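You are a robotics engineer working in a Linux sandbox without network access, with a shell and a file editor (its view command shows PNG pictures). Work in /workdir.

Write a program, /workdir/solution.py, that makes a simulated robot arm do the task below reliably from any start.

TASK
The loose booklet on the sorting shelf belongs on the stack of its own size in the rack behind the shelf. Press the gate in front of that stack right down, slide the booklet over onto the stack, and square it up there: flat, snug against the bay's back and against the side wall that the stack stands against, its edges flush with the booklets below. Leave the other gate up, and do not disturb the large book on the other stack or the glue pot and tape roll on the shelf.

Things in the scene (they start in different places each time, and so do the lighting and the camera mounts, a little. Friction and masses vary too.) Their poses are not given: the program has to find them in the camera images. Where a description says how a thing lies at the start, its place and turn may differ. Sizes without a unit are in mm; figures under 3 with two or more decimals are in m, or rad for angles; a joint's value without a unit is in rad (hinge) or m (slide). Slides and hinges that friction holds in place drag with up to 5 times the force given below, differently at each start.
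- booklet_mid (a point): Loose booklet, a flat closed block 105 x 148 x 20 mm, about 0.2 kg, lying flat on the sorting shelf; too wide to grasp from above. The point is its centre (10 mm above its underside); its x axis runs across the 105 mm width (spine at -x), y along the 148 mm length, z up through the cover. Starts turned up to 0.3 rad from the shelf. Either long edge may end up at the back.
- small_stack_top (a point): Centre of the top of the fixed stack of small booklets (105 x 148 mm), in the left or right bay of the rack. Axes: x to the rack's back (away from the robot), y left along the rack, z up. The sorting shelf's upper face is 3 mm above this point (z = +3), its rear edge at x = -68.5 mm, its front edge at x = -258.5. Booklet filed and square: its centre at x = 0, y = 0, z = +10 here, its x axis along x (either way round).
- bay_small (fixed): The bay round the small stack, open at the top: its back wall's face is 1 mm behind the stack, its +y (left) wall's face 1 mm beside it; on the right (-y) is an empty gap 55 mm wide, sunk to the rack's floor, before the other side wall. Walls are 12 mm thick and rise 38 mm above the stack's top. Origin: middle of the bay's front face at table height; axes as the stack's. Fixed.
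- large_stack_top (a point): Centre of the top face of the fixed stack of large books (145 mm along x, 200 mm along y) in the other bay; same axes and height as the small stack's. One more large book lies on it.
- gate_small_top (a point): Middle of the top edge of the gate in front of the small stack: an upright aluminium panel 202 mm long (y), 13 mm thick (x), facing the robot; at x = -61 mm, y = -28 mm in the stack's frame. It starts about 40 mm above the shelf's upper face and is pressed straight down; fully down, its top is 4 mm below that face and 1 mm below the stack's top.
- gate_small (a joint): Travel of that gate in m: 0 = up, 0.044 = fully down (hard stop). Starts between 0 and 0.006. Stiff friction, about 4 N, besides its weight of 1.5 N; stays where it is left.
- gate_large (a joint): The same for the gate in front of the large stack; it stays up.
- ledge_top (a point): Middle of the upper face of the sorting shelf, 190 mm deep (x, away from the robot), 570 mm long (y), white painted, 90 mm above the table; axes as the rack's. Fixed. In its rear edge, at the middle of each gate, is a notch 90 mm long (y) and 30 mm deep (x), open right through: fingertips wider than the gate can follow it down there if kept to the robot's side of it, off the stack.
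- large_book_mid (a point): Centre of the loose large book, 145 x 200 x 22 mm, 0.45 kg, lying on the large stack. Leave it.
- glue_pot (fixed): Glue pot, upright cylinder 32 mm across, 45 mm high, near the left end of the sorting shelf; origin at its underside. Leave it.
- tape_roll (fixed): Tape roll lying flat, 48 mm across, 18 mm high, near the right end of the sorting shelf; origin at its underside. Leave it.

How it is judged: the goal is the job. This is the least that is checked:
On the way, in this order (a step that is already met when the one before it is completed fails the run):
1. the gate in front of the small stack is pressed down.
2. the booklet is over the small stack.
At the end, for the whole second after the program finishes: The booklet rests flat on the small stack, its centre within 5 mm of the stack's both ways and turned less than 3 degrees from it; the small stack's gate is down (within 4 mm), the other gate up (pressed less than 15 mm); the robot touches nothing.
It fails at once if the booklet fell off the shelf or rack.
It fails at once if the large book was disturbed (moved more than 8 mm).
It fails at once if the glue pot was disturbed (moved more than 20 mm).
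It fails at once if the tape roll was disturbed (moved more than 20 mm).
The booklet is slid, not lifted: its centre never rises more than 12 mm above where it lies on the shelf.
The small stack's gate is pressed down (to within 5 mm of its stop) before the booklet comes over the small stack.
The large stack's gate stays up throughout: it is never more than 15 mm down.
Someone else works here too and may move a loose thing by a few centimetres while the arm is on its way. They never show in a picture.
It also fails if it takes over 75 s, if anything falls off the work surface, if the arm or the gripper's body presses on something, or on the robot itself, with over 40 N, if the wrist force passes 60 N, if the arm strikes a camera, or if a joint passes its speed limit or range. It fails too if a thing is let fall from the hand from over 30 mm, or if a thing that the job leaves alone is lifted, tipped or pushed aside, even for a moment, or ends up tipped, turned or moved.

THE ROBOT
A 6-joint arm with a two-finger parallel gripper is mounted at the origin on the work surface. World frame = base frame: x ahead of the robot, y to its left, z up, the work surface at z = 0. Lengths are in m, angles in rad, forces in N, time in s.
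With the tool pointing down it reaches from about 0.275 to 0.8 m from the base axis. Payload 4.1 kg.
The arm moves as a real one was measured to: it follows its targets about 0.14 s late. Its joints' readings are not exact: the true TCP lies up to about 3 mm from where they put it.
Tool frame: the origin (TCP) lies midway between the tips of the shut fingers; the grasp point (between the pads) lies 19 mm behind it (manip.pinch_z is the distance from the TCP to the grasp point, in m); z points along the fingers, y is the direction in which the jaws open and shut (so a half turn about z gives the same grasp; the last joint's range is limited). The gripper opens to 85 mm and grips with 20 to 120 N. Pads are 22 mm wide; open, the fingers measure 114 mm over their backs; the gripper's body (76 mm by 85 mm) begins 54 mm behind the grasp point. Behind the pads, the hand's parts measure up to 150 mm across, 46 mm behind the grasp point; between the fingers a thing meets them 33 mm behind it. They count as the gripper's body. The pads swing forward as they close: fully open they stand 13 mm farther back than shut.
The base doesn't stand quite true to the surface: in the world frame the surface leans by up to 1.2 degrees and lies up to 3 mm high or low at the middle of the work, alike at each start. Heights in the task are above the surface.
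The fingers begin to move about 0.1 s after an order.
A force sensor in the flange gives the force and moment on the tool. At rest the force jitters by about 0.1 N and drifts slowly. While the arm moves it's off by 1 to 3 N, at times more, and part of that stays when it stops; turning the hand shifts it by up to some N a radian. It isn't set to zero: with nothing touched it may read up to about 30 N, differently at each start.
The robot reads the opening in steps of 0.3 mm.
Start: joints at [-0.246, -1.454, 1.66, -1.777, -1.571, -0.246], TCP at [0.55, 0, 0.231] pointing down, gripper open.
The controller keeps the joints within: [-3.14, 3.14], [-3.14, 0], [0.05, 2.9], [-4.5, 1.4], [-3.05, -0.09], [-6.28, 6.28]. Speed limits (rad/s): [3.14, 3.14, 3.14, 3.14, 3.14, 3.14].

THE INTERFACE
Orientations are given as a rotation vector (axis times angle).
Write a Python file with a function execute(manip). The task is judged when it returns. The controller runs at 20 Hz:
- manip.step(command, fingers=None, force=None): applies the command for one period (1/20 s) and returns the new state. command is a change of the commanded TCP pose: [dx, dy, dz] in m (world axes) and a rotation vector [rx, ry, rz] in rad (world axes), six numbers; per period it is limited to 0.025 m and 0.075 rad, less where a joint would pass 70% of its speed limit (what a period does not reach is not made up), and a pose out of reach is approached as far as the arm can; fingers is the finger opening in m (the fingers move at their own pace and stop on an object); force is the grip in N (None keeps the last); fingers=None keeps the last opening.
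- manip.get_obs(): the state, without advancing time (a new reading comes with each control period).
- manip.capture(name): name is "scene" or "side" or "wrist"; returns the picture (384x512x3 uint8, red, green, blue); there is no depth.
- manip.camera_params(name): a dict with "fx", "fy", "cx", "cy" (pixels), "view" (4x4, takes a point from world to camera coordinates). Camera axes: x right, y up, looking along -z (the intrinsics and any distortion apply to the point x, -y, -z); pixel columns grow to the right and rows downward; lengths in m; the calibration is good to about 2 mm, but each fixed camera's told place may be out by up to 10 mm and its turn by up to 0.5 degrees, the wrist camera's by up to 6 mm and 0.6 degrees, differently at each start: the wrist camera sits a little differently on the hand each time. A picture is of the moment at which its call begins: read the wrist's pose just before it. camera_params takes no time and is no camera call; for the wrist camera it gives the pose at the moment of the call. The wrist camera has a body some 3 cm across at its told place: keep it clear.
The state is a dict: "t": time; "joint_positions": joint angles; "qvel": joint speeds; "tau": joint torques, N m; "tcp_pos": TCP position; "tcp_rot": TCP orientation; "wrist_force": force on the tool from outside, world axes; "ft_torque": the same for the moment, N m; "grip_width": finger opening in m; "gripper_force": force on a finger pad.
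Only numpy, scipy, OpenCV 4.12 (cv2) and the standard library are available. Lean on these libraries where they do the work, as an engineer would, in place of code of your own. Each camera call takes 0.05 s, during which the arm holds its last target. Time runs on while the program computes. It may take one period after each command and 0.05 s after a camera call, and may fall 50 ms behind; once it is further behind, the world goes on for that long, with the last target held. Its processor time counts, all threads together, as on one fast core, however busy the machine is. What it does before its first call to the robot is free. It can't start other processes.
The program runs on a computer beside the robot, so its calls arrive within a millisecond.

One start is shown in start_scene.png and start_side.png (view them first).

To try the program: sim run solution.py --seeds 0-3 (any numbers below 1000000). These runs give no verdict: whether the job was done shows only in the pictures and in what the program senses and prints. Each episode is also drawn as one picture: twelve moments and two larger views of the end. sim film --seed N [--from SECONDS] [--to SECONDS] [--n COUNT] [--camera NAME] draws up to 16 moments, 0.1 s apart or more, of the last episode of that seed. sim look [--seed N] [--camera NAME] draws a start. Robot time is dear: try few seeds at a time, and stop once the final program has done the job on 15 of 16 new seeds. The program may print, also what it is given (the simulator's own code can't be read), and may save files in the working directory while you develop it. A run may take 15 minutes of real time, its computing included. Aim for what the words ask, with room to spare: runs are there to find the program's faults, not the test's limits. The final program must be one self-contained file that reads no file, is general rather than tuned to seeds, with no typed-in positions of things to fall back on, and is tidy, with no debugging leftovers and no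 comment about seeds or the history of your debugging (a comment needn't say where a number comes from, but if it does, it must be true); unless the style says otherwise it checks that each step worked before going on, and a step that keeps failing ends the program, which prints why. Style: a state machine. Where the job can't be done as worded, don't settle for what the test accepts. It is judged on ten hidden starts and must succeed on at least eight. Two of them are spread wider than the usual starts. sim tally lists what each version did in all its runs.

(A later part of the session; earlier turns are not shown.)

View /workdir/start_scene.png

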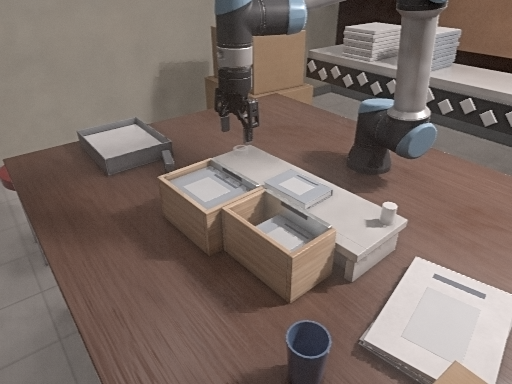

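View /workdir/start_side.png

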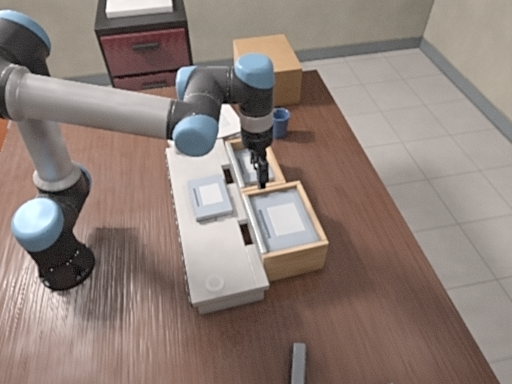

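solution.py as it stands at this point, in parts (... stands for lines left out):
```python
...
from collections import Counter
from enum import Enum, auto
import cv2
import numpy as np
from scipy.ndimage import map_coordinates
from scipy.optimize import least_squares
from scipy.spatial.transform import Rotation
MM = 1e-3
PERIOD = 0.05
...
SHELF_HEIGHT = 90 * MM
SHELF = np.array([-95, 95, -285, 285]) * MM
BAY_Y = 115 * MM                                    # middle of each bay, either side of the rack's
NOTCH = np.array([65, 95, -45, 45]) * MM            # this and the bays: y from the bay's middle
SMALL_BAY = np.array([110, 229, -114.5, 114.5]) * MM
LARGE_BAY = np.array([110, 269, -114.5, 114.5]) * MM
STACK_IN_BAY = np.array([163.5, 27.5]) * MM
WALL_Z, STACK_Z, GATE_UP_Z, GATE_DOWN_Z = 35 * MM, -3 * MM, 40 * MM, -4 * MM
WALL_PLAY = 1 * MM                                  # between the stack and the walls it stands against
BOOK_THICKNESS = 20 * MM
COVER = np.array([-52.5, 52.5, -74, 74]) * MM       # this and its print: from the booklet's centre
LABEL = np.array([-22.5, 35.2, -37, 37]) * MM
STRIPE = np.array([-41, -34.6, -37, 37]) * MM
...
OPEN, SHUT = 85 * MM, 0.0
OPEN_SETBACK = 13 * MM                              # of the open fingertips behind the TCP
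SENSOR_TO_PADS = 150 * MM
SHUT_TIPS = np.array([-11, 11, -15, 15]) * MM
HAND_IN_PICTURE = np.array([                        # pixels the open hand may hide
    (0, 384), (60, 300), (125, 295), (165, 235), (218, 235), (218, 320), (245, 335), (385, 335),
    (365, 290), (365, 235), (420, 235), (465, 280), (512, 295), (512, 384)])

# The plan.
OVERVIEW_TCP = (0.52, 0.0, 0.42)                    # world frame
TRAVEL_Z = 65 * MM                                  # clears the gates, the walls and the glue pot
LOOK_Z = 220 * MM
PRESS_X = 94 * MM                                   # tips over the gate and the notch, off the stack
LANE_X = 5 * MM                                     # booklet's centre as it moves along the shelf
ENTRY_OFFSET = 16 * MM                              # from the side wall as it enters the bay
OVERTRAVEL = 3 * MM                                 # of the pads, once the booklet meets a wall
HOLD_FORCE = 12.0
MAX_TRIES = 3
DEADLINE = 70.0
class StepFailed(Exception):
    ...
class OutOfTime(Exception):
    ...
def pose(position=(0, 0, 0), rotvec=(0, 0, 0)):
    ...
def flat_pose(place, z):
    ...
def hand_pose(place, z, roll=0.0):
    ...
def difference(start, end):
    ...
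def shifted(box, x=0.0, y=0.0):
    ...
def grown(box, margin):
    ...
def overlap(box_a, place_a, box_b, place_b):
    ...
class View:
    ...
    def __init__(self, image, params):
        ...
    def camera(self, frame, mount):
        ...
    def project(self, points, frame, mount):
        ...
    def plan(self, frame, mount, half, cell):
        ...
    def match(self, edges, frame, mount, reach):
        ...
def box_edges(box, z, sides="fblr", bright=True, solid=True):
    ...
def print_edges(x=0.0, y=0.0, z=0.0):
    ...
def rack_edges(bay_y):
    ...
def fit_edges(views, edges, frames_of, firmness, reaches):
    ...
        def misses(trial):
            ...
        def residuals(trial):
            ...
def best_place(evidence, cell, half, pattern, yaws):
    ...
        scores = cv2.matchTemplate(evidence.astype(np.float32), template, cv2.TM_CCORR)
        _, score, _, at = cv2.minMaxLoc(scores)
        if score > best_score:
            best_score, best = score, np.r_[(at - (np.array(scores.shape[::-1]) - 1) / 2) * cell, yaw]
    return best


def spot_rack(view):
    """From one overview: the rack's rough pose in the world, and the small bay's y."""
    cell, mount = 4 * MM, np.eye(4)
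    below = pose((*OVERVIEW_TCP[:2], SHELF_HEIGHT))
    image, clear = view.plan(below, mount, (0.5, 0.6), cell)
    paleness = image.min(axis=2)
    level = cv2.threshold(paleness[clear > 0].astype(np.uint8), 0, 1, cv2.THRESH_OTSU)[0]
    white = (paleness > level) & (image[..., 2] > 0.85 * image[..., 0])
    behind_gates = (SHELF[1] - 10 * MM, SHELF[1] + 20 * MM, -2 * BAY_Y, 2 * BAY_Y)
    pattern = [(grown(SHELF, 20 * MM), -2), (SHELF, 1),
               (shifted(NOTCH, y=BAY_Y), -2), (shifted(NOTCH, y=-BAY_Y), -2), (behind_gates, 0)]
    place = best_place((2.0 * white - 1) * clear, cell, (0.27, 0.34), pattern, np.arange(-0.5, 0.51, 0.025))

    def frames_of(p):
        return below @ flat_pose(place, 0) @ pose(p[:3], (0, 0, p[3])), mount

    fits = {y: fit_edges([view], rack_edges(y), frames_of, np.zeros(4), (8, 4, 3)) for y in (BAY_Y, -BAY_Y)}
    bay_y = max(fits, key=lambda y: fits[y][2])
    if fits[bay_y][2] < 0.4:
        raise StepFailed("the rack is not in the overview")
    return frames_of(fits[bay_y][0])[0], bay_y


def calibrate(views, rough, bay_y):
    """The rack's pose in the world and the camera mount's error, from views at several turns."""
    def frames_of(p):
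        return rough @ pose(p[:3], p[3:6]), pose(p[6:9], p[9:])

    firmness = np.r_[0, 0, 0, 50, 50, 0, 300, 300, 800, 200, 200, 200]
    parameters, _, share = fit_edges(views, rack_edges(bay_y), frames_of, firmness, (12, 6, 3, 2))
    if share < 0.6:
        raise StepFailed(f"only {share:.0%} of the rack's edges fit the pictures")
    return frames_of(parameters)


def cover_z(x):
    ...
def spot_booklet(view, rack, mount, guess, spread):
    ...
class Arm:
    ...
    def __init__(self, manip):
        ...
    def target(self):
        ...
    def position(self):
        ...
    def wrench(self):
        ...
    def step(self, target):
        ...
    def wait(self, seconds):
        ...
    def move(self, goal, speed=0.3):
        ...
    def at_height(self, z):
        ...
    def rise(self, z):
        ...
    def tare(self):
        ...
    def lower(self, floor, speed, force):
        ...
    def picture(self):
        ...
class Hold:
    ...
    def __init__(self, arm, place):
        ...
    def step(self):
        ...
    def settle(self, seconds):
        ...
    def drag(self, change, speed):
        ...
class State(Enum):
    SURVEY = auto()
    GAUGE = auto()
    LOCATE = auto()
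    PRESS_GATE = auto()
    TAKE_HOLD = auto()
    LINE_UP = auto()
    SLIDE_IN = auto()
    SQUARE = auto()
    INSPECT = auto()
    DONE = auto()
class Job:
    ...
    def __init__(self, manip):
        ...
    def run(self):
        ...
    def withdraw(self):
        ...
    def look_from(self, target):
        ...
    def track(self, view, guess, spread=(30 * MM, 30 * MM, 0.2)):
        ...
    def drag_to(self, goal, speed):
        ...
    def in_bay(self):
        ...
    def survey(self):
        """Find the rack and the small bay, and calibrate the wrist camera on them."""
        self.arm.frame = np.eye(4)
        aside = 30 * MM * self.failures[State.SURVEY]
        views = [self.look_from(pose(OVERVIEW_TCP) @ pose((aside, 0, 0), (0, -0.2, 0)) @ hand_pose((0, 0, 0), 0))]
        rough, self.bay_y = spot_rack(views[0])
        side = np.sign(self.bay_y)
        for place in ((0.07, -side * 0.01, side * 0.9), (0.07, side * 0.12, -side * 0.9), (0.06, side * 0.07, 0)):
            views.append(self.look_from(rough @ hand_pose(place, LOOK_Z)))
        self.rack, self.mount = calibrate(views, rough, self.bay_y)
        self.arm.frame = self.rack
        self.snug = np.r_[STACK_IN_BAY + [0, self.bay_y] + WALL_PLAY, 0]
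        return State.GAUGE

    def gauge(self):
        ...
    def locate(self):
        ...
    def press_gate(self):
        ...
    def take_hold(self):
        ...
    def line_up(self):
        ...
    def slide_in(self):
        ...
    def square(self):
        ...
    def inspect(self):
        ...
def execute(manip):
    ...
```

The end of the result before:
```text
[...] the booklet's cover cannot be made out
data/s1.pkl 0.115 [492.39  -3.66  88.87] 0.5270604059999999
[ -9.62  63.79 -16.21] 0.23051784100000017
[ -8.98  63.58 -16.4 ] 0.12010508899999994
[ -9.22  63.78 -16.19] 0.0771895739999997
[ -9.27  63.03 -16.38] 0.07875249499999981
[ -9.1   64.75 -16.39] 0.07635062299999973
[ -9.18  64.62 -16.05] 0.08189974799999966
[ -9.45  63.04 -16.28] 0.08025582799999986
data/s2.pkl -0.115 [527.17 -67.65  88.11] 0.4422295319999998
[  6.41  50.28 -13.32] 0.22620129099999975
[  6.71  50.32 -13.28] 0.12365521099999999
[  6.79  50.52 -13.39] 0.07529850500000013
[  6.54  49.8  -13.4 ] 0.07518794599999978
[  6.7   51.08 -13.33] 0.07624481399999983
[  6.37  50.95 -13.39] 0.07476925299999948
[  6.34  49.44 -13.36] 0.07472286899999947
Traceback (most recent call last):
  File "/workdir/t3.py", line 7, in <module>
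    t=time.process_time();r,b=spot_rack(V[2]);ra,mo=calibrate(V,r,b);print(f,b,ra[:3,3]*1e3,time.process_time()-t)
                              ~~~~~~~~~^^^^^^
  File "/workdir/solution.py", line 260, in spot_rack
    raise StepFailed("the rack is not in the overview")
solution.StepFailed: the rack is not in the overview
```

```bash
cd /workdir; cat > t4.py <<'E'
import solution as S
from solution import *
import pickle
np.set_printoptions(precision=3,suppress=True,linewidth=200)
bp=S.best_place;fe=S.fit_edges
def b(e,*a):
    r=bp(e,*a);print(r);cv2.imwrite('m.png',cv2.resize((e*127+128).astype(np.uint8),None,fx=2,fy=2));return r
def f(*a):
    r=fe(*a);print(r);return r
S.best_place=b;S.fit_edges=f
for s in range(4):
  d=pickle.load(open(f'data/s{s}.pkl','rb'))
  V=[View(x[3],x[2]) for x in d if x[0]=='wrist']
  spot_rack(V[2])
E
python3 t4.py
```

View /workdir/m.png

```text
[-0.02  -0.052 -0.1  ]
(array([-0.001, -0.003, -0.004,  0.005]), 158, np.float64(0.4030612244897959))
(array([-0.   , -0.004, -0.004, -0.002]), 316, np.float64(0.8061224489795918))
[-0.028  0.    -0.025]
(array([-0.004, -0.   , -0.004, -0.022]), 343, np.float64(0.875))
(array([-0.004,  0.   , -0.002, -0.018]), 183, np.float64(0.46564885496183206))
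[ 0.004 -0.064  0.075]
(array([-0.002, -0.003, -0.005,  0.008]), 198, np.float64(0.528))
(array([-0.002, -0.003, -0.005,  0.006]), 377, np.float64(0.9378109452736318))
[-0.036  0.164  0.225]
(array([ 0.001,  0.001, -0.001, -0.006]), 72, np.float64(0.21492537313432836))
(array([-0.   , -0.007, -0.002, -0.   ]), 56, np.float64(0.1691842900302115))
Traceback (most recent call last):
  File "/workdir/t4.py", line 14, in <module>
    spot_rack(V[2])
    ~~~~~~~~~^^^^^^
  File "/workdir/solution.py", line 260, in spot_rack
    raise StepFailed("the rack is not in the overview")
solution.StepFailed: the rack is not in the overview
```

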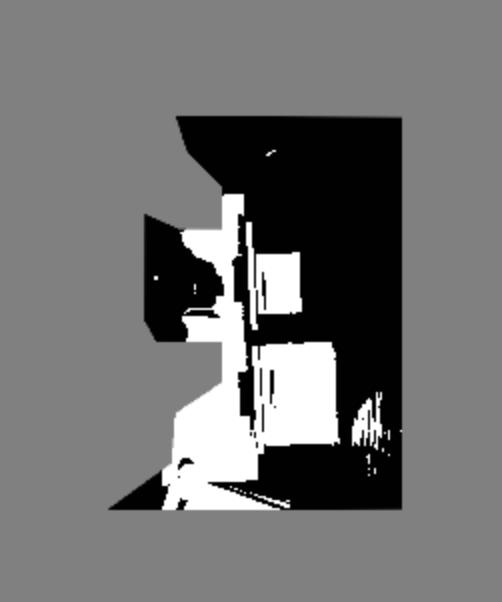

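```bash
cd /workdir; python3 - <<'E'
s=open('solution.py').read()
a=s.index('def spot_rack');b=s.index('def calibrate')
s=s[:a]+'''def rack_pattern(bay_y):
    """Where the shelf and the rack are pale (+) and dark (-), seen from above."""
    stack_x, stack_y = STACK_IN_BAY + [0, bay_y]
    gates = (SHELF[1] - 10 * MM, SMALL_BAY[0] + 10 * MM, -2 * BAY_Y, 2 * BAY_Y)
    small, large = shifted(SMALL_BAY, y=bay_y), shifted(LARGE_BAY, y=-bay_y)
    return [(grown(SHELF, 20 * MM), -2), (grown(small, 20 * MM), -1), (grown(large, 20 * MM), -1),
            (SHELF, 1), (shifted(NOTCH, y=bay_y), -2), (shifted(NOTCH, y=-bay_y), -2),
            (shifted(COVER, stack_x, stack_y), 1), (grown(large, -15 * MM), 1), (gates, 0)]


def spot_rack(view):
    """From one overview: the rack's rough pose in the world, and the small bay's y."""
    cell, mount = 5 * MM, np.eye(4)
    ahead = pose((MID_REACH, 0, SHELF_HEIGHT))
    image, clear = view.plan(ahead, mount, (0.6, 0.65), cell)
    paleness = image.min(axis=2)
    level = cv2.threshold(paleness[clear > 0].astype(np.uint8), 0, 1, cv2.THRESH_OTSU)[0]
    pale = (paleness > level) & (image[..., 2] > 0.85 * image[..., 0])
    evidence = (2.0 * pale - 1) * clear

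    fits = []
    for bay_y in (BAY_Y, -BAY_Y):
        place = best_place(evidence, cell, (0.36, 0.34), rack_pattern(bay_y), np.arange(-0.5, 0.51, 0.025))
        rough = ahead @ flat_pose(place, 0)
        shift, _, share = fit_edges([view], rack_edges(bay_y),
                                    lambda p: (rough @ flat_pose(p, p[3]), mount), np.zeros(4), (8, 4, 3))
        fits.append((share, rough @ flat_pose(shift, shift[3]), bay_y))
    share, rack, bay_y = max(fits, key=lambda fit: fit[0])
    if share < 0.5:
        raise StepFailed("the rack is not in the overview")
    return rack, bay_y


'''+s[b:]
s=s.replace('OVERVIEW_TCP = (0.52, 0.0, 0.42)                    # world frame','''MID_REACH = 0.53                                    # the search for the rack is centred this far ahead
OVERVIEW_TCP = (0.43, 0.0, 0.47)                    # world frame
OVERVIEW_TILT = -0.25                               # turns the camera to look about straight down''')
s=s.replace('''        aside = 30 * MM * self.failures[State.SURVEY]
        views = [self.look_from(pose(OVERVIEW_TCP) @ pose((aside, 0, 0), (0, -0.2, 0)) @ hand_pose((0, 0, 0), 0))]
''','''        aside = (0, 70 * MM, -50 * MM)[self.failures[State.SURVEY]]
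        overview = pose(np.add(OVERVIEW_TCP, (aside, 0, 0)), (0, OVERVIEW_TILT, 0)) @ hand_pose((0, 0, 0), 0)
        views = [self.look_from(overview)]
''')
open('solution.py','w').write(s)
E
python3 t4.py; cat solution.py hook.py > dev.py; sim run dev.py --seeds 3
```

```text
[-0.03  -0.055 -0.1  ]
(array([-0.001, -0.   ,  0.004, -0.004]), 158, np.float64(0.4030612244897959))
[-0.03  -0.055 -0.1  ]
(array([-0.   , -0.001, -0.002, -0.004]), 316, np.float64(0.8061224489795918))
[-0.04  0.   -0.05]
(array([-0.002, -0.   ,  0.003, -0.004]), 344, np.float64(0.8753180661577609))
[-0.04  0.   -0.05]
(array([-0.002,  0.   ,  0.007, -0.002]), 182, np.float64(0.4631043256997455))
[-0.005 -0.065  0.075]
(array([-0.003, -0.002,  0.008, -0.005]), 197, np.float64(0.5253333333333333))
[-0.005 -0.065  0.05 ]
(array([-0.003, -0.002,  0.031, -0.005]), 377, np.float64(0.9378109452736318))
[-0.095  0.295  0.025]
(array([ 0.003,  0.014, -0.054, -0.005]), 39, np.float64(0.3577981651376147))
[-0.1    0.075 -0.025]
(array([-0.005,  0.001, -0.029,  0.001]), 270, np.float64(0.8035714285714286))
seed 3: ran (47.78 s, 0.18 s of it while the program computed)
  peaks (forces smoothed over 0.04 s; joint_speed as a share of its limit): {'wrist_N': 32.52, 'joint_speed': 0.44}
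  printed:
      0.0 s  SURVEY
       fit 4 224 0.55
       fit 4 370 0.91
       fit 12 1163 0.99
       rack [425.84  71.56  89.06] [ 0.59  0.4  -2.83] -0.115 mount [0.78 1.7  1.8 ] [-0.25  0.38 -0.04]
      8.2 s  GAUGE
     12.4 s  LOCATE
       book [-19.35  29.72   5.66] ['134/1.00', '79/0.59']
     14.3 s  PRESS_GATE
    gate down, -0.9 mm from the expected height of its stop
     22.0 s  TAKE_HOLD
       book [-19.38  29.54   5.7 ] ['134/1.00', '79/0.59']
       book [-19.41  29.5    5.74] ['84/1.00', '62/0.56']
     26.5 s  LINE_UP
       book [ 4.76 29.64  0.04] ['84/1.00', '62/0.56']
       book [   5.5  -102.29    0.12] ['84/1.00', '62/0.56']
     30.6 s  SLIDE_IN
       book?? ['31/0.53', '35/0.33']
    SLIDE_IN failed: the booklet's cover cannot be made out
     36.2 s  LOCATE
       book [ 152.25 -103.24   -0.02] ['134/1.00', '86/0.64']
     37.6 s  TAKE_HOLD
       book [ 151.4  -103.01   -0.01] ['104/0.78', '70/0.52']
       book [ 150.74 -104.11    0.02] ['74/0.70', '31/0.28']
     41.7 s  SQUARE
     45.8 s  INSPECT
       book [162.97 -86.39   0.04] ['91/0.68', '43/0.32']
    Done: the booklet lies -1.5 mm, +0.1 mm and +0.0 degrees from the corner.
       z_error 0.0015486390888775146 log 0
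seed 3 drawn, picture: /workdir/pics/film_7_3.png
1 run
```

View /workdir/pics/film_7_3.png

```bash
cd /workdir; cat > show.py <<'E'
import pickle,sys,glob,cv2,numpy as np
d=pickle.load(open(glob.glob('data/r%s_*.pkl'%sys.argv[1])[0],'rb'))
ims=[x['im'] for x in d['I']];ims=(ims[:1]+ims[4:])[:16];ims+=[ims[0]*0]*(-len(ims)%4)
cv2.imwrite('m.png',np.vstack([np.hstack(ims[i:i+4]) for i in range(0,len(ims),4)])[...,::-1])
np.set_printoptions(precision=2,suppress=True,linewidth=200)
L=d['L'];L[:,13]*=57.3
if len(sys.argv)>2:
    for l in L[(L[:,0]>float(sys.argv[2]))&(L[:,0]<float(sys.argv[3]))][::int(sys.argv[4])]: print(' '.join('%7.2f'%v for v in l))
E
python3 show.py 0 14.5 45 4
```

View /workdir/m.png

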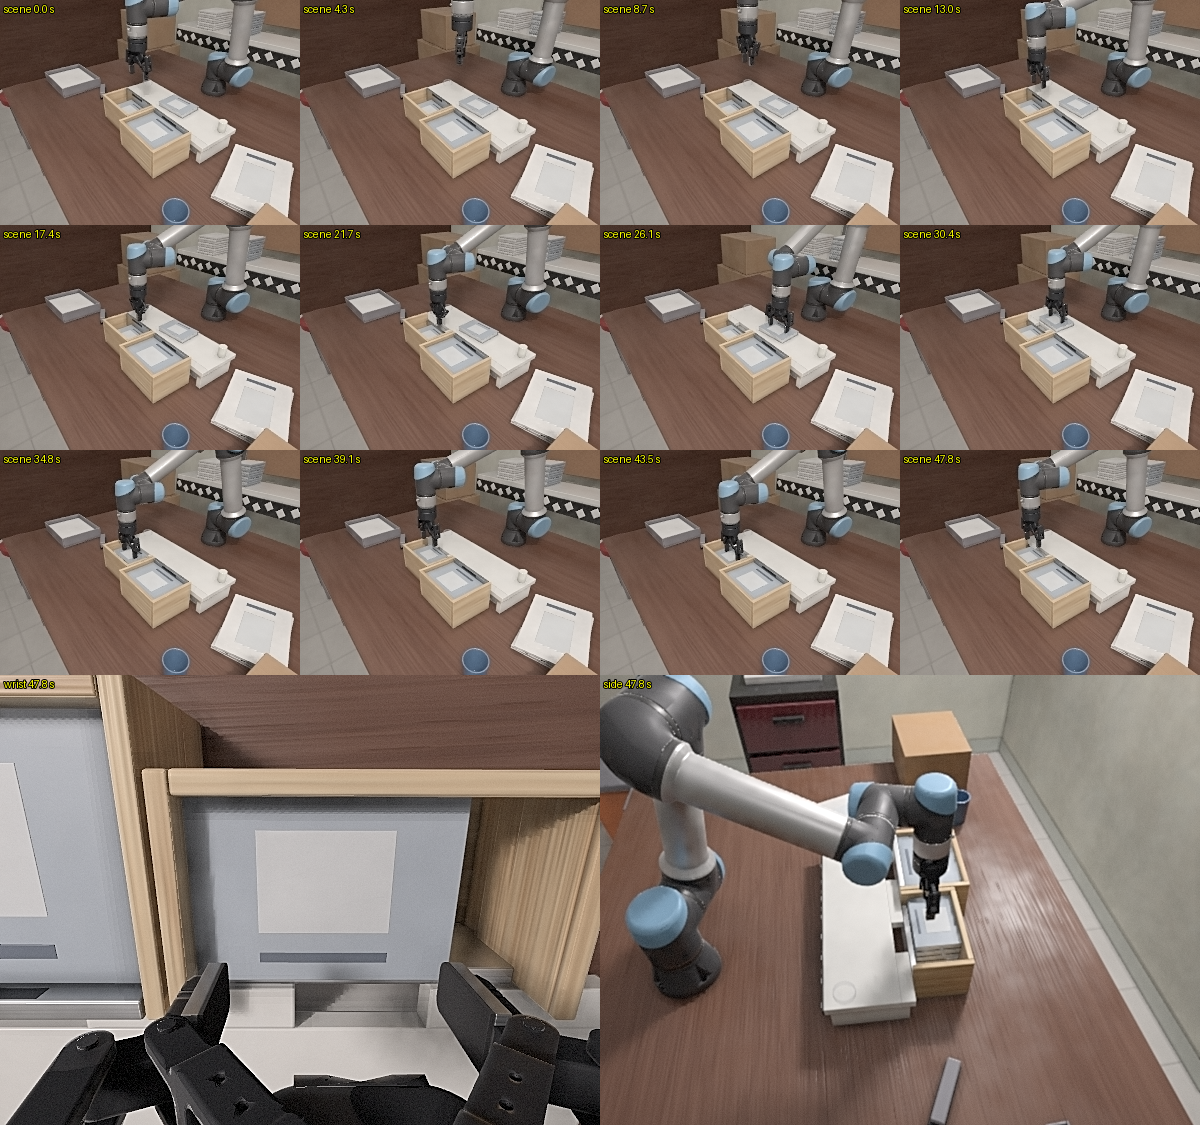

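```text
  14.53  -28.45   -1.44  218.06  -29.41   -0.53  219.37   -0.26    0.61    0.03    0.04    0.04    0.01     nan   79.50
  14.73  -16.47  -12.54  203.09  -21.52   -7.70  209.72   -0.44    0.80    1.00    0.04    0.04    0.01     nan   51.09
  14.93    5.10  -32.55  176.13   -3.35  -24.35  187.23   -0.64    0.20    0.62    0.03    0.03   -0.00     nan   19.80
  15.13   32.00  -57.50  142.50   21.79  -47.56  155.92   -0.30    1.01    0.62    0.01    0.01    0.01     nan    0.00
  15.33   58.90  -82.45  108.87   48.92  -72.78  121.98    0.39    0.19   -0.66   -0.00   -0.01    0.00     nan    0.00
  15.53   80.47 -102.46   81.91   72.59  -94.97   92.00    0.85   -0.83   -0.23   -0.05   -0.04    0.00     nan    0.00
  15.73   92.45 -113.56   66.94   88.27 -109.72   72.02    1.28   -0.50   -0.23   -0.05   -0.07    0.00     nan    0.00
  15.93   94.00 -115.00   62.00   93.57 -114.64   64.47    0.19   -0.15    1.12   -0.00   -0.03    0.00     nan    0.00
  16.13   94.00 -115.00   47.54   94.03 -114.99   52.97    0.36   -0.34   -0.11    0.00   -0.01    0.01     nan    0.00
  16.33   94.00 -115.00   44.55   93.92 -114.97   45.17    0.70    0.02    0.06    0.00   -0.01   -0.00     nan    0.00
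  16.53   94.00 -115.00   44.55   93.99 -115.00   44.57    0.26   -0.05    0.24   -0.00   -0.01    0.00     nan    0.00
  16.73   94.00 -115.00   43.35   94.02 -115.00   44.05   -0.11   -0.24   -0.35   -0.01    0.01   -0.00     nan    0.00
  16.93   94.00 -115.00   40.95   94.00 -114.99   41.87   -0.13    0.60    0.09    0.01    0.01   -0.01     nan    0.00
  17.13   94.00 -115.00   38.55   94.01 -115.00   39.49    0.18    0.45    0.02    0.01   -0.00    0.01     nan    0.00
  17.33   94.00 -115.00   36.15   94.07 -115.03   37.42   -5.29    1.41   10.64    0.34    1.45    0.00     nan    0.00
  17.53   94.00 -115.00   33.75   94.11 -115.03   35.24   -5.41    1.17   10.26    0.32    1.43    0.02     nan    0.00
  17.73   94.00 -115.00   31.55   94.11 -115.02   32.91   -4.83    1.58   10.38    0.34    1.34    0.00     nan    0.00
  17.93   94.00 -115.00   30.15   94.14 -115.01   31.58   -4.79    1.60   10.68    0.36    1.38    0.01     nan    0.00
  18.13   94.00 -115.00   27.35   94.15 -115.02   29.01   -4.54    0.80   10.94    0.36    1.31    0.01     nan    0.00
  18.33   94.00 -115.00   24.55   94.17 -115.01   26.23   -4.05    1.66   11.09    0.39    1.24    0.01     nan    0.00
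  18.53   94.00 -115.00   21.75   94.19 -115.01   23.44   -3.86    1.32   10.44    0.39    1.20   -0.00     nan    0.00
  18.73   94.00 -115.00   18.95   94.20 -114.99   20.64   -4.04    2.07   10.65    0.42    1.13    0.01     nan    0.00
  18.93   94.00 -115.00   16.15   94.23 -114.99   17.85   -4.07    1.38   10.66    0.44    1.08   -0.00     nan    0.00
  19.13   94.00 -115.00   13.35   94.25 -115.00   15.06   -4.03    2.09   10.67    0.45    1.03    0.00     nan    0.00
  19.33   94.00 -115.00   10.55   94.27 -114.98   12.26   -3.78    1.60   11.11    0.47    0.97    0.01     nan    0.00
  19.53   94.00 -115.00    7.75   94.29 -114.98    9.47   -3.47    1.44   10.85    0.48    0.91    0.01     nan    0.00
  19.73   94.00 -115.00    4.95   94.32 -114.98    6.69   -3.09    2.01   10.96    0.50    0.85    0.01     nan    0.00
  19.93   94.00 -115.00    2.15   94.33 -114.98    3.89   -3.28    2.61   11.16    0.52    0.80    0.01     nan    0.00
  20.13   94.00 -115.00   -0.45   94.36 -114.97    1.16   -2.83    1.88   10.39    0.51    0.71    0.01     nan    0.00
  20.33   94.00 -115.00   -0.85   94.36 -114.98    0.09   -3.50    1.97   10.74    0.53    0.71    0.01     nan    0.00
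  20.53   94.00 -115.00   -1.65   94.36 -114.97   -0.69   -3.10    2.18   10.27    0.53    0.70    0.01     nan    0.00
  20.73   94.00 -115.00   -2.45   94.37 -114.97   -1.49   -3.22    1.90   10.68    0.53    0.67    0.01     nan    0.00
  20.93   94.00 -115.00   -3.25   94.38 -114.97   -2.28   -2.40    1.88   10.71    0.54    0.66    0.02     nan    0.00
  21.13   94.00 -115.00   -4.05   94.39 -114.97   -3.07   -2.50    2.16   10.60    0.53    0.65    0.02     nan    0.00
  21.33   94.00 -115.00   -4.85   94.49 -115.00   -3.35  -10.03    3.24   24.65    0.95    2.57    0.02     nan    0.00
  21.53   94.00 -115.00    3.23   93.89 -114.97   -1.03   -0.14    0.05   -1.32   -0.01    0.00   -0.00     nan    0.00
  21.73   94.00 -115.00   30.33   93.99 -115.00   19.21    0.67    0.62   -0.43    0.01   -0.01   -0.00     nan    0.00
  21.93   94.00 -115.00   57.44   94.21 -115.06   47.65   -0.23   -0.04    0.41    0.01    0.00   -0.00     nan    0.00
  22.13   93.47 -114.33   65.00   94.04 -114.81   63.25    0.47   -0.60   -0.36   -0.04   -0.02   -0.00     nan    0.00
  22.33   81.29  -98.77   65.00   86.83 -105.83   64.86   -0.29   -0.08    0.29   -0.08   -0.05    0.00     nan   28.41
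  22.53   56.31  -66.87   65.00   66.56  -79.70   65.02    1.26   -1.00   -0.20   -0.05   -0.02   -0.00     nan   57.97
  22.73   25.80  -27.92   65.00   37.89  -42.81   65.11    0.84    0.24    0.39   -0.01   -0.00   -0.00     nan   84.38
  22.93   -1.36    6.75   65.00    9.02   -5.95   65.12    0.68   -0.22   -0.04    0.04    0.04   -0.00     nan   84.95
  23.13  -17.24   27.03   65.00  -11.65   20.17   65.09   -0.34    0.81   -0.33    0.10    0.08   -0.02     nan   84.95
  23.33  -19.35   29.72   65.00  -18.73   29.01   65.06    0.72   -0.37   -0.34    0.02    0.03   -0.02     nan   84.95
  23.53  -19.35   29.72   65.00  -19.32   29.69   65.00    0.29   -0.30   -0.71    0.00    0.01   -0.01     nan   84.95
  23.78  -19.36   29.63   55.00  -19.18   29.68   60.55   -0.20    0.31    0.22    0.01    0.01   -0.02     nan   84.95
  23.98  -19.38   29.54   44.23  -19.46   29.55   46.88    0.28    0.04   -0.20    0.00    0.01    0.00     nan   84.95
  24.18  -19.38   29.54   29.27  -19.24   29.53   35.86   -0.42    0.45    0.30    0.00    0.01   -0.00     nan   84.95
  24.38  -19.38   29.54   14.32  -19.42   29.53   19.20    0.02    0.79   -0.42    0.01   -0.01   -0.01     nan   84.95
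  24.58  -19.38   29.54   13.55  -19.44   29.53   13.87    0.14    0.18   -0.09   -0.00    0.01   -0.01     nan   84.95
  24.78  -19.38   29.54   13.55  -19.39   29.54   13.56   -0.15    0.18   -0.01    0.01    0.00   -0.00     nan   84.95
  24.98  -19.38   29.54   12.35  -19.37   29.54   12.91   -0.09    0.46   -0.42    0.01    0.01   -0.00     nan   84.95
  25.18  -19.38   29.54   10.75  -19.38   29.53   11.37    0.28    0.41    0.43   -0.01   -0.00    0.01     nan   84.95
  25.38  -19.38   29.54    9.15  -19.38   29.53    9.77    0.14    0.35   -0.14   -0.00    0.01    0.00     nan   84.95
  25.58  -19.38   29.54    7.55  -19.39   29.53    8.17   -0.10    0.24   -0.30   -0.01    0.00   -0.00     nan   84.95
  25.78  -19.38   29.54    5.95  -19.38   29.53    6.58   -0.18    0.37    1.27   -0.06    0.03   -0.00     nan   84.95
  25.98  -19.38   29.54    6.18  -19.10   29.51    6.41   -2.57   -0.19    7.92   -0.16    0.64   -0.01   -0.01   84.95
  26.18  -19.38   29.54    6.00  -19.11   29.49    6.42   -1.50   -0.15    7.21   -0.19    0.42    0.02   -0.06   84.95
  26.38  -19.38   29.54    5.80  -19.08   29.49    6.37   -4.40   -0.78   11.95   -0.17    1.13    0.01   -0.08   84.95
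  26.63  -19.38   29.54    5.80  -19.07   29.48    6.35   -5.03   -0.77   12.64   -0.16    1.30    0.02   -0.08   84.95
  26.83  -15.63   29.54    5.84  -17.13   29.59    6.37   -5.79    0.44   12.64    0.07    1.40    0.07   -0.06   84.95
  27.03   -7.76   29.54    5.86  -10.54   29.58    6.39   -5.52    0.07   12.41    0.06    1.38    0.07   -0.03   84.95
  27.23    0.09   29.54    5.89   -2.63   29.57    6.48   -6.13    0.01   13.75   -0.00    1.45    0.07   -0.01   84.95
  27.43    4.70   29.54    5.96    3.45   29.56    6.63   -6.55   -0.10   13.48   -0.02    1.49    0.07   -0.01   84.95
  27.63    5.03   29.54    6.06    5.22   29.55    6.66   -5.78   -0.44   13.03   -0.05    1.42    0.08   -0.02   84.95
  27.88    5.03   29.17    6.10    5.33   29.44    6.68   -5.12    0.92   12.16    0.23    1.23    0.09   -0.02   84.95
  28.08    5.04   23.92    6.03    5.56   26.54    6.70   -0.26    4.28    8.63    0.83    0.03    0.01    0.04   84.95
  28.28    5.06   13.04    5.89    5.68   17.72    6.65    0.43    4.98   11.00    0.81    0.02    0.02    0.08   84.95
  28.48    5.08    1.04    5.83    5.78    5.98    6.64   -0.23    5.60   11.65    0.81    0.03    0.03    0.09   84.95
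  28.68    5.10  -10.96    5.80    5.82   -6.02    6.62   -0.24    5.81   12.02    0.84    0.02    0.02    0.10   84.95
  28.88    5.13  -22.96    5.80    5.85  -18.04    6.60    0.29    5.35   11.49    0.86    0.02    0.01    0.10   84.95
  29.08    5.15  -34.96    5.79    5.88  -30.05    6.60   -0.09    5.40   12.13    0.87    0.02    0.01    0.13   84.95
  29.28    5.17  -46.96    5.79    5.89  -42.08    6.58   -0.34    5.63   12.30    0.87    0.02    0.01    0.14   84.95
  29.48    5.19  -58.96    5.81    5.91  -54.09    6.57    0.15    5.78   11.99    0.84    0.01    0.02    0.16   84.95
  29.68    5.22  -70.96    5.81    5.91  -66.13    6.57    0.36    5.42   12.02    0.83    0.01    0.02    0.16   84.95
  29.88    5.24  -82.96    5.80    5.93  -78.13    6.56    0.84    5.06   12.19    0.85    0.00    0.01    0.16   84.95
  30.08    5.26  -93.83    5.80    5.95  -89.67    6.55   -0.16    5.41   11.65    0.83    0.01    0.02    0.17   84.95
  30.28    5.27 -100.59    5.81    5.94  -98.05    6.54   -0.01    4.84   12.08    0.83    0.01    0.02    0.19   84.95
  30.48    5.27 -102.60    5.79    5.95 -101.99    6.55    0.03    4.72   11.70    0.81    0.00    0.01    0.22   84.95
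  30.73    5.27 -102.60    5.78    5.95 -102.51    6.54   -0.10    5.32   12.05    0.78    0.05   -0.00    0.23   84.95
  30.93    7.52 -102.60    5.81    6.74 -102.71    6.52   -5.61    1.85   15.29   -0.06    1.40    0.00    0.22   84.95
  31.13   14.90 -102.61    5.95   12.28 -102.90    6.57   -5.43   -0.21   14.08   -0.22    1.42    0.01    0.12   84.95
  31.33   22.90 -102.62    6.03   20.07 -102.86    6.66   -5.80   -0.12   14.00    0.02    1.54    0.01    0.09   84.95
  31.53   30.90 -102.64    6.13   28.06 -102.85    6.77   -6.28    0.59   14.21    0.08    1.53    0.01    0.09   84.95
  31.73   38.90 -102.65    6.24   36.07 -102.86    6.88   -6.18   -0.46   14.01    0.06    1.51    0.01    0.10   84.95
  31.93   46.90 -102.66    6.32   44.06 -102.88    6.99   -5.93   -0.24   13.01   -0.01    1.50    0.01    0.12   84.95
  32.13   54.90 -102.67    6.41   52.06 -102.89    7.09   -6.21   -0.71   14.27   -0.02    1.50   -0.00    0.12   84.95
  32.33   62.90 -102.68    6.49   60.07 -102.90    7.20   -6.40   -0.59   13.19   -0.03    1.50   -0.01    0.11   84.95
  32.53   70.90 -102.69    6.56   68.07 -102.91    7.29   -6.76   -0.56   14.01   -0.03    1.53    0.01    0.12   84.95
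  32.73   78.90 -102.70    6.65   76.08 -102.92    7.40   -6.12    0.31   14.15   -0.05    1.51    0.02    0.12   84.95
  32.93   86.90 -102.71    6.76   84.08 -102.93    7.51   -5.71   -0.17   14.07   -0.04    1.51    0.03    0.11   84.95
  33.13   94.90 -102.72    6.85   92.09 -102.94    7.69   -7.81    0.06   16.93    0.05    2.01    0.04    0.10   84.95
  33.33  102.90 -102.73    6.95   99.96 -102.88    7.56   -4.56   -0.68   10.02   -0.01    1.23    0.03    0.11   84.95
  33.53  110.90 -102.74    6.83  107.90 -102.86    7.36   -3.95   -0.45    8.22   -0.03    1.07    0.02    0.12   84.95
  33.73  118.85 -102.75    6.63  115.85 -102.88    7.20   -4.27    0.52    8.40   -0.04    1.13    0.02    0.10   84.95
  33.93  126.43 -102.77    6.48  123.51 -102.90    7.12   -5.37    0.11    9.90   -0.03    1.35    0.03    0.08   84.95
  34.13  134.43 -102.78    6.38  131.45 -102.90    7.04   -5.53   -0.09   10.33    0.02    1.40    0.03    0.08   84.95
  34.33  142.43 -102.79    6.31  139.44 -102.91    6.98   -5.04    0.39   10.92    0.02    1.46    0.03    0.08   84.95
  34.53  150.43 -102.80    6.25  147.45 -102.92    6.95   -4.12    0.29    8.44   -0.03    1.20    0.01    0.08   84.95
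  34.73  156.12 -102.81    5.89  154.60 -102.83    6.09    0.32   -0.31   -0.12   -0.00   -0.04    0.00    0.08   84.95
  34.93  156.12 -102.81    5.34  156.05 -102.86    5.75   -3.36    0.17    5.66   -0.04    0.84    0.01    0.07   84.95
  35.13  157.49 -102.81    5.05  156.74 -102.91    5.68   -5.75   -0.15    9.54   -0.02    1.43    0.03    0.05   84.95
  35.33  160.27 -102.81    4.94  159.69 -102.93    5.67   -7.07    0.02   11.71    0.04    1.70    0.03    0.06   84.95
  35.53  160.27 -102.81    4.93  160.36 -102.93    5.70   -7.72    0.36   12.49    0.06    1.76    0.03    0.08   84.95
  35.78  160.27 -102.81   12.49  160.14 -102.82    8.17   -0.07   -0.24   -0.88   -0.00    0.01    0.01     nan   84.95
  35.98  160.27 -102.81   38.59  160.27 -102.81   27.99    0.13    0.13   -0.45   -0.01    0.00    0.00     nan   84.95
  36.18  160.27 -102.81   61.56  160.46 -102.86   53.60    0.22    0.91    0.08   -0.01    0.00   -0.00     nan   84.95
  36.38  159.54 -102.80   68.79  160.04 -102.82   65.44    0.50    0.66   -1.09    0.01   -0.02    0.00     nan   84.95
  36.58  154.14 -102.75   96.95  156.39 -102.78   84.57   -0.17   -0.52   -0.75   -0.01   -0.03    0.00     nan   84.95
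  36.78  145.39 -102.66  142.50  149.09 -102.76  124.31   -0.18   -0.27   -0.61   -0.02   -0.01   -0.01     nan   84.95
  36.98  136.64 -102.56  188.05  140.34 -102.71  170.93    0.06    0.27   -0.58    0.00    0.00    0.01     nan   84.95
  37.18  131.23 -102.51  216.21  133.40 -102.61  206.67    0.37    0.41    0.34    0.00    0.02    0.00     nan   84.95
  37.38  130.50 -102.50  220.00  130.80 -102.52  219.10   -0.04    0.15   -0.01   -0.00    0.01    0.02     nan   84.95
  37.58  130.50 -102.50  220.00  130.53 -102.51  219.97    0.65    0.19   -0.59   -0.01    0.01   -0.00     nan   84.95
  37.83  131.69 -102.54  211.55  131.11 -102.51  216.48    0.19   -0.39    0.59   -0.00    0.02    0.00     nan   84.95
  38.03  136.44 -102.70  177.68  134.76 -102.72  191.97    0.16   -0.09    1.19    0.01    0.01   -0.00     nan   84.95
  38.23  143.08 -102.93  130.38  140.88 -102.95  148.95    0.06   -0.20    0.26   -0.01    0.00   -0.00     nan   84.95
  38.43  149.06 -103.13   87.70  147.08 -103.13  103.45   -0.62    0.32   -0.43   -0.01   -0.01    0.01     nan   84.95
  38.63  152.12 -103.23   65.95  151.03 -103.20   72.87    0.27   -0.52   -0.09   -0.00   -0.03    0.01     nan   84.95
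  38.83  152.25 -103.24   65.00  152.12 -103.23   65.40   -0.27   -0.02   -0.04    0.00   -0.00    0.00     nan   84.95
  39.08  152.25 -103.24   65.00  152.25 -103.24   64.98   -0.27   -0.21    0.42    0.00    0.01   -0.00     nan   84.95
  39.28  151.62 -103.07   50.00  152.05 -103.17   56.84    0.59    0.41    0.12    0.00   -0.01    0.01     nan   84.95
  39.48  151.40 -103.01   42.27  151.43 -103.02   45.04   -0.17    0.28   -0.10   -0.00   -0.01    0.00     nan   84.95
  39.68  151.40 -103.01   25.32  151.52 -103.04   32.35   -0.30    0.16    0.85   -0.01    0.00    0.01     nan   84.95
  39.88  151.40 -103.01   11.25  151.35 -103.01   15.79   -0.76   -0.08   -0.33   -0.00    0.00   -0.01     nan   84.95
  40.08  151.40 -103.01   10.55  151.35 -103.01   10.82    0.46    0.13   -0.12   -0.00   -0.01    0.01     nan   84.95
  40.28  151.40 -103.01   10.55  151.40 -103.02   10.56   -0.22   -0.11    0.06    0.00   -0.01    0.00     nan   84.95
  40.48  151.40 -103.01    9.35  151.42 -103.02    9.91    0.14   -0.53    0.18    0.01   -0.01   -0.01     nan   84.95
  40.68  151.40 -103.01    7.75  151.41 -103.02    8.37   -0.24   -0.13    0.51    0.00    0.01    0.00     nan   84.95
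  40.88  151.40 -103.01    6.15  151.40 -103.02    6.76   -0.59    0.28    0.45    0.00   -0.00    0.01     nan   84.95
  41.08  151.40 -103.01    4.55  151.47 -103.03    5.57   -6.39    0.76   12.44    0.39    1.66    0.01     nan   84.95
  41.28  151.40 -103.01    5.31  151.46 -103.10    5.68   -3.22   -0.32    6.36    0.06    0.87    0.02    0.05   84.95
  41.48  151.40 -103.01    5.06  151.47 -103.10    5.62   -5.01    0.09    9.34    0.08    1.33   -0.00    0.06   84.95
  41.68  151.40 -103.01    4.94  151.48 -103.08    5.59   -6.37    0.56   11.47    0.11    1.61    0.01    0.07   84.95
  41.93  151.40 -101.89    4.91  151.50 -102.85    5.60   -5.09   -3.07   10.58   -0.71    1.23    0.02    0.08   84.95
  42.13  151.40  -97.90    4.78  151.89 -100.01    5.60    0.47   -4.94    8.40   -0.99    0.05   -0.02    0.00   84.95
  42.33  151.40  -94.27    4.59  152.01  -96.45    5.58    0.21   -5.42    9.29   -1.00    0.03   -0.01   -0.05   84.95
  42.53  151.40  -90.27    4.48  152.12  -92.59    5.59    0.29   -6.41   11.72   -1.10    0.03   -0.00   -0.10   84.95
  42.73  151.40  -86.27    4.46  152.17  -88.63    5.60   -0.01   -6.80   11.91   -1.17    0.03   -0.02   -0.15   84.95
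  42.93  151.40  -82.63    4.45  152.23  -85.18    5.68   -0.74  -13.90   12.86   -2.62    0.09   -0.01   -0.23   84.95
  43.13  151.40  -82.40    4.46  152.26  -84.01    5.77   -0.52  -13.64   13.21   -2.84    0.17    0.01   -0.43   84.95
  43.33  151.78  -82.40    4.54  152.33  -84.05    5.91   -3.59  -14.41   16.15   -2.94    0.90    0.12   -0.66   84.95
  43.53  154.78  -82.40    4.83  153.60  -84.04    6.00  -17.20  -14.97   22.71   -3.02    4.39    0.69   -0.85   84.95
  43.73  157.78  -82.40    5.34  156.46  -84.09    6.28  -16.43  -15.47   19.67   -3.21    4.13    0.62   -1.06   84.95
  43.93  160.78  -82.40    5.63  159.52  -83.68    6.51  -13.17  -11.40   16.81   -2.34    3.39    0.50   -1.24   84.95
  44.13  163.78  -82.40    5.86  162.49  -83.70    6.69  -13.71  -11.94   15.99   -2.42    3.39    0.50   -1.41   84.95
  44.33  166.78  -82.40    6.02  165.22  -83.31    6.81   -1.42   -3.25   13.22   -0.47    0.78    0.18   -1.43   84.95
  44.53  168.16  -82.40    6.29  167.77  -82.73    6.89  -10.88   -3.18   13.05   -0.27    2.79    0.40   -1.40   84.95
  44.73  168.16  -82.40    6.31  167.87  -82.77    6.89  -12.04   -4.00   12.84   -0.45    3.10    0.46   -1.35   84.95
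  44.93  168.16  -80.90    6.34  168.11  -82.23    6.97   -3.65   -5.06    7.80   -0.99    1.01    0.17   -1.35   84.95
```

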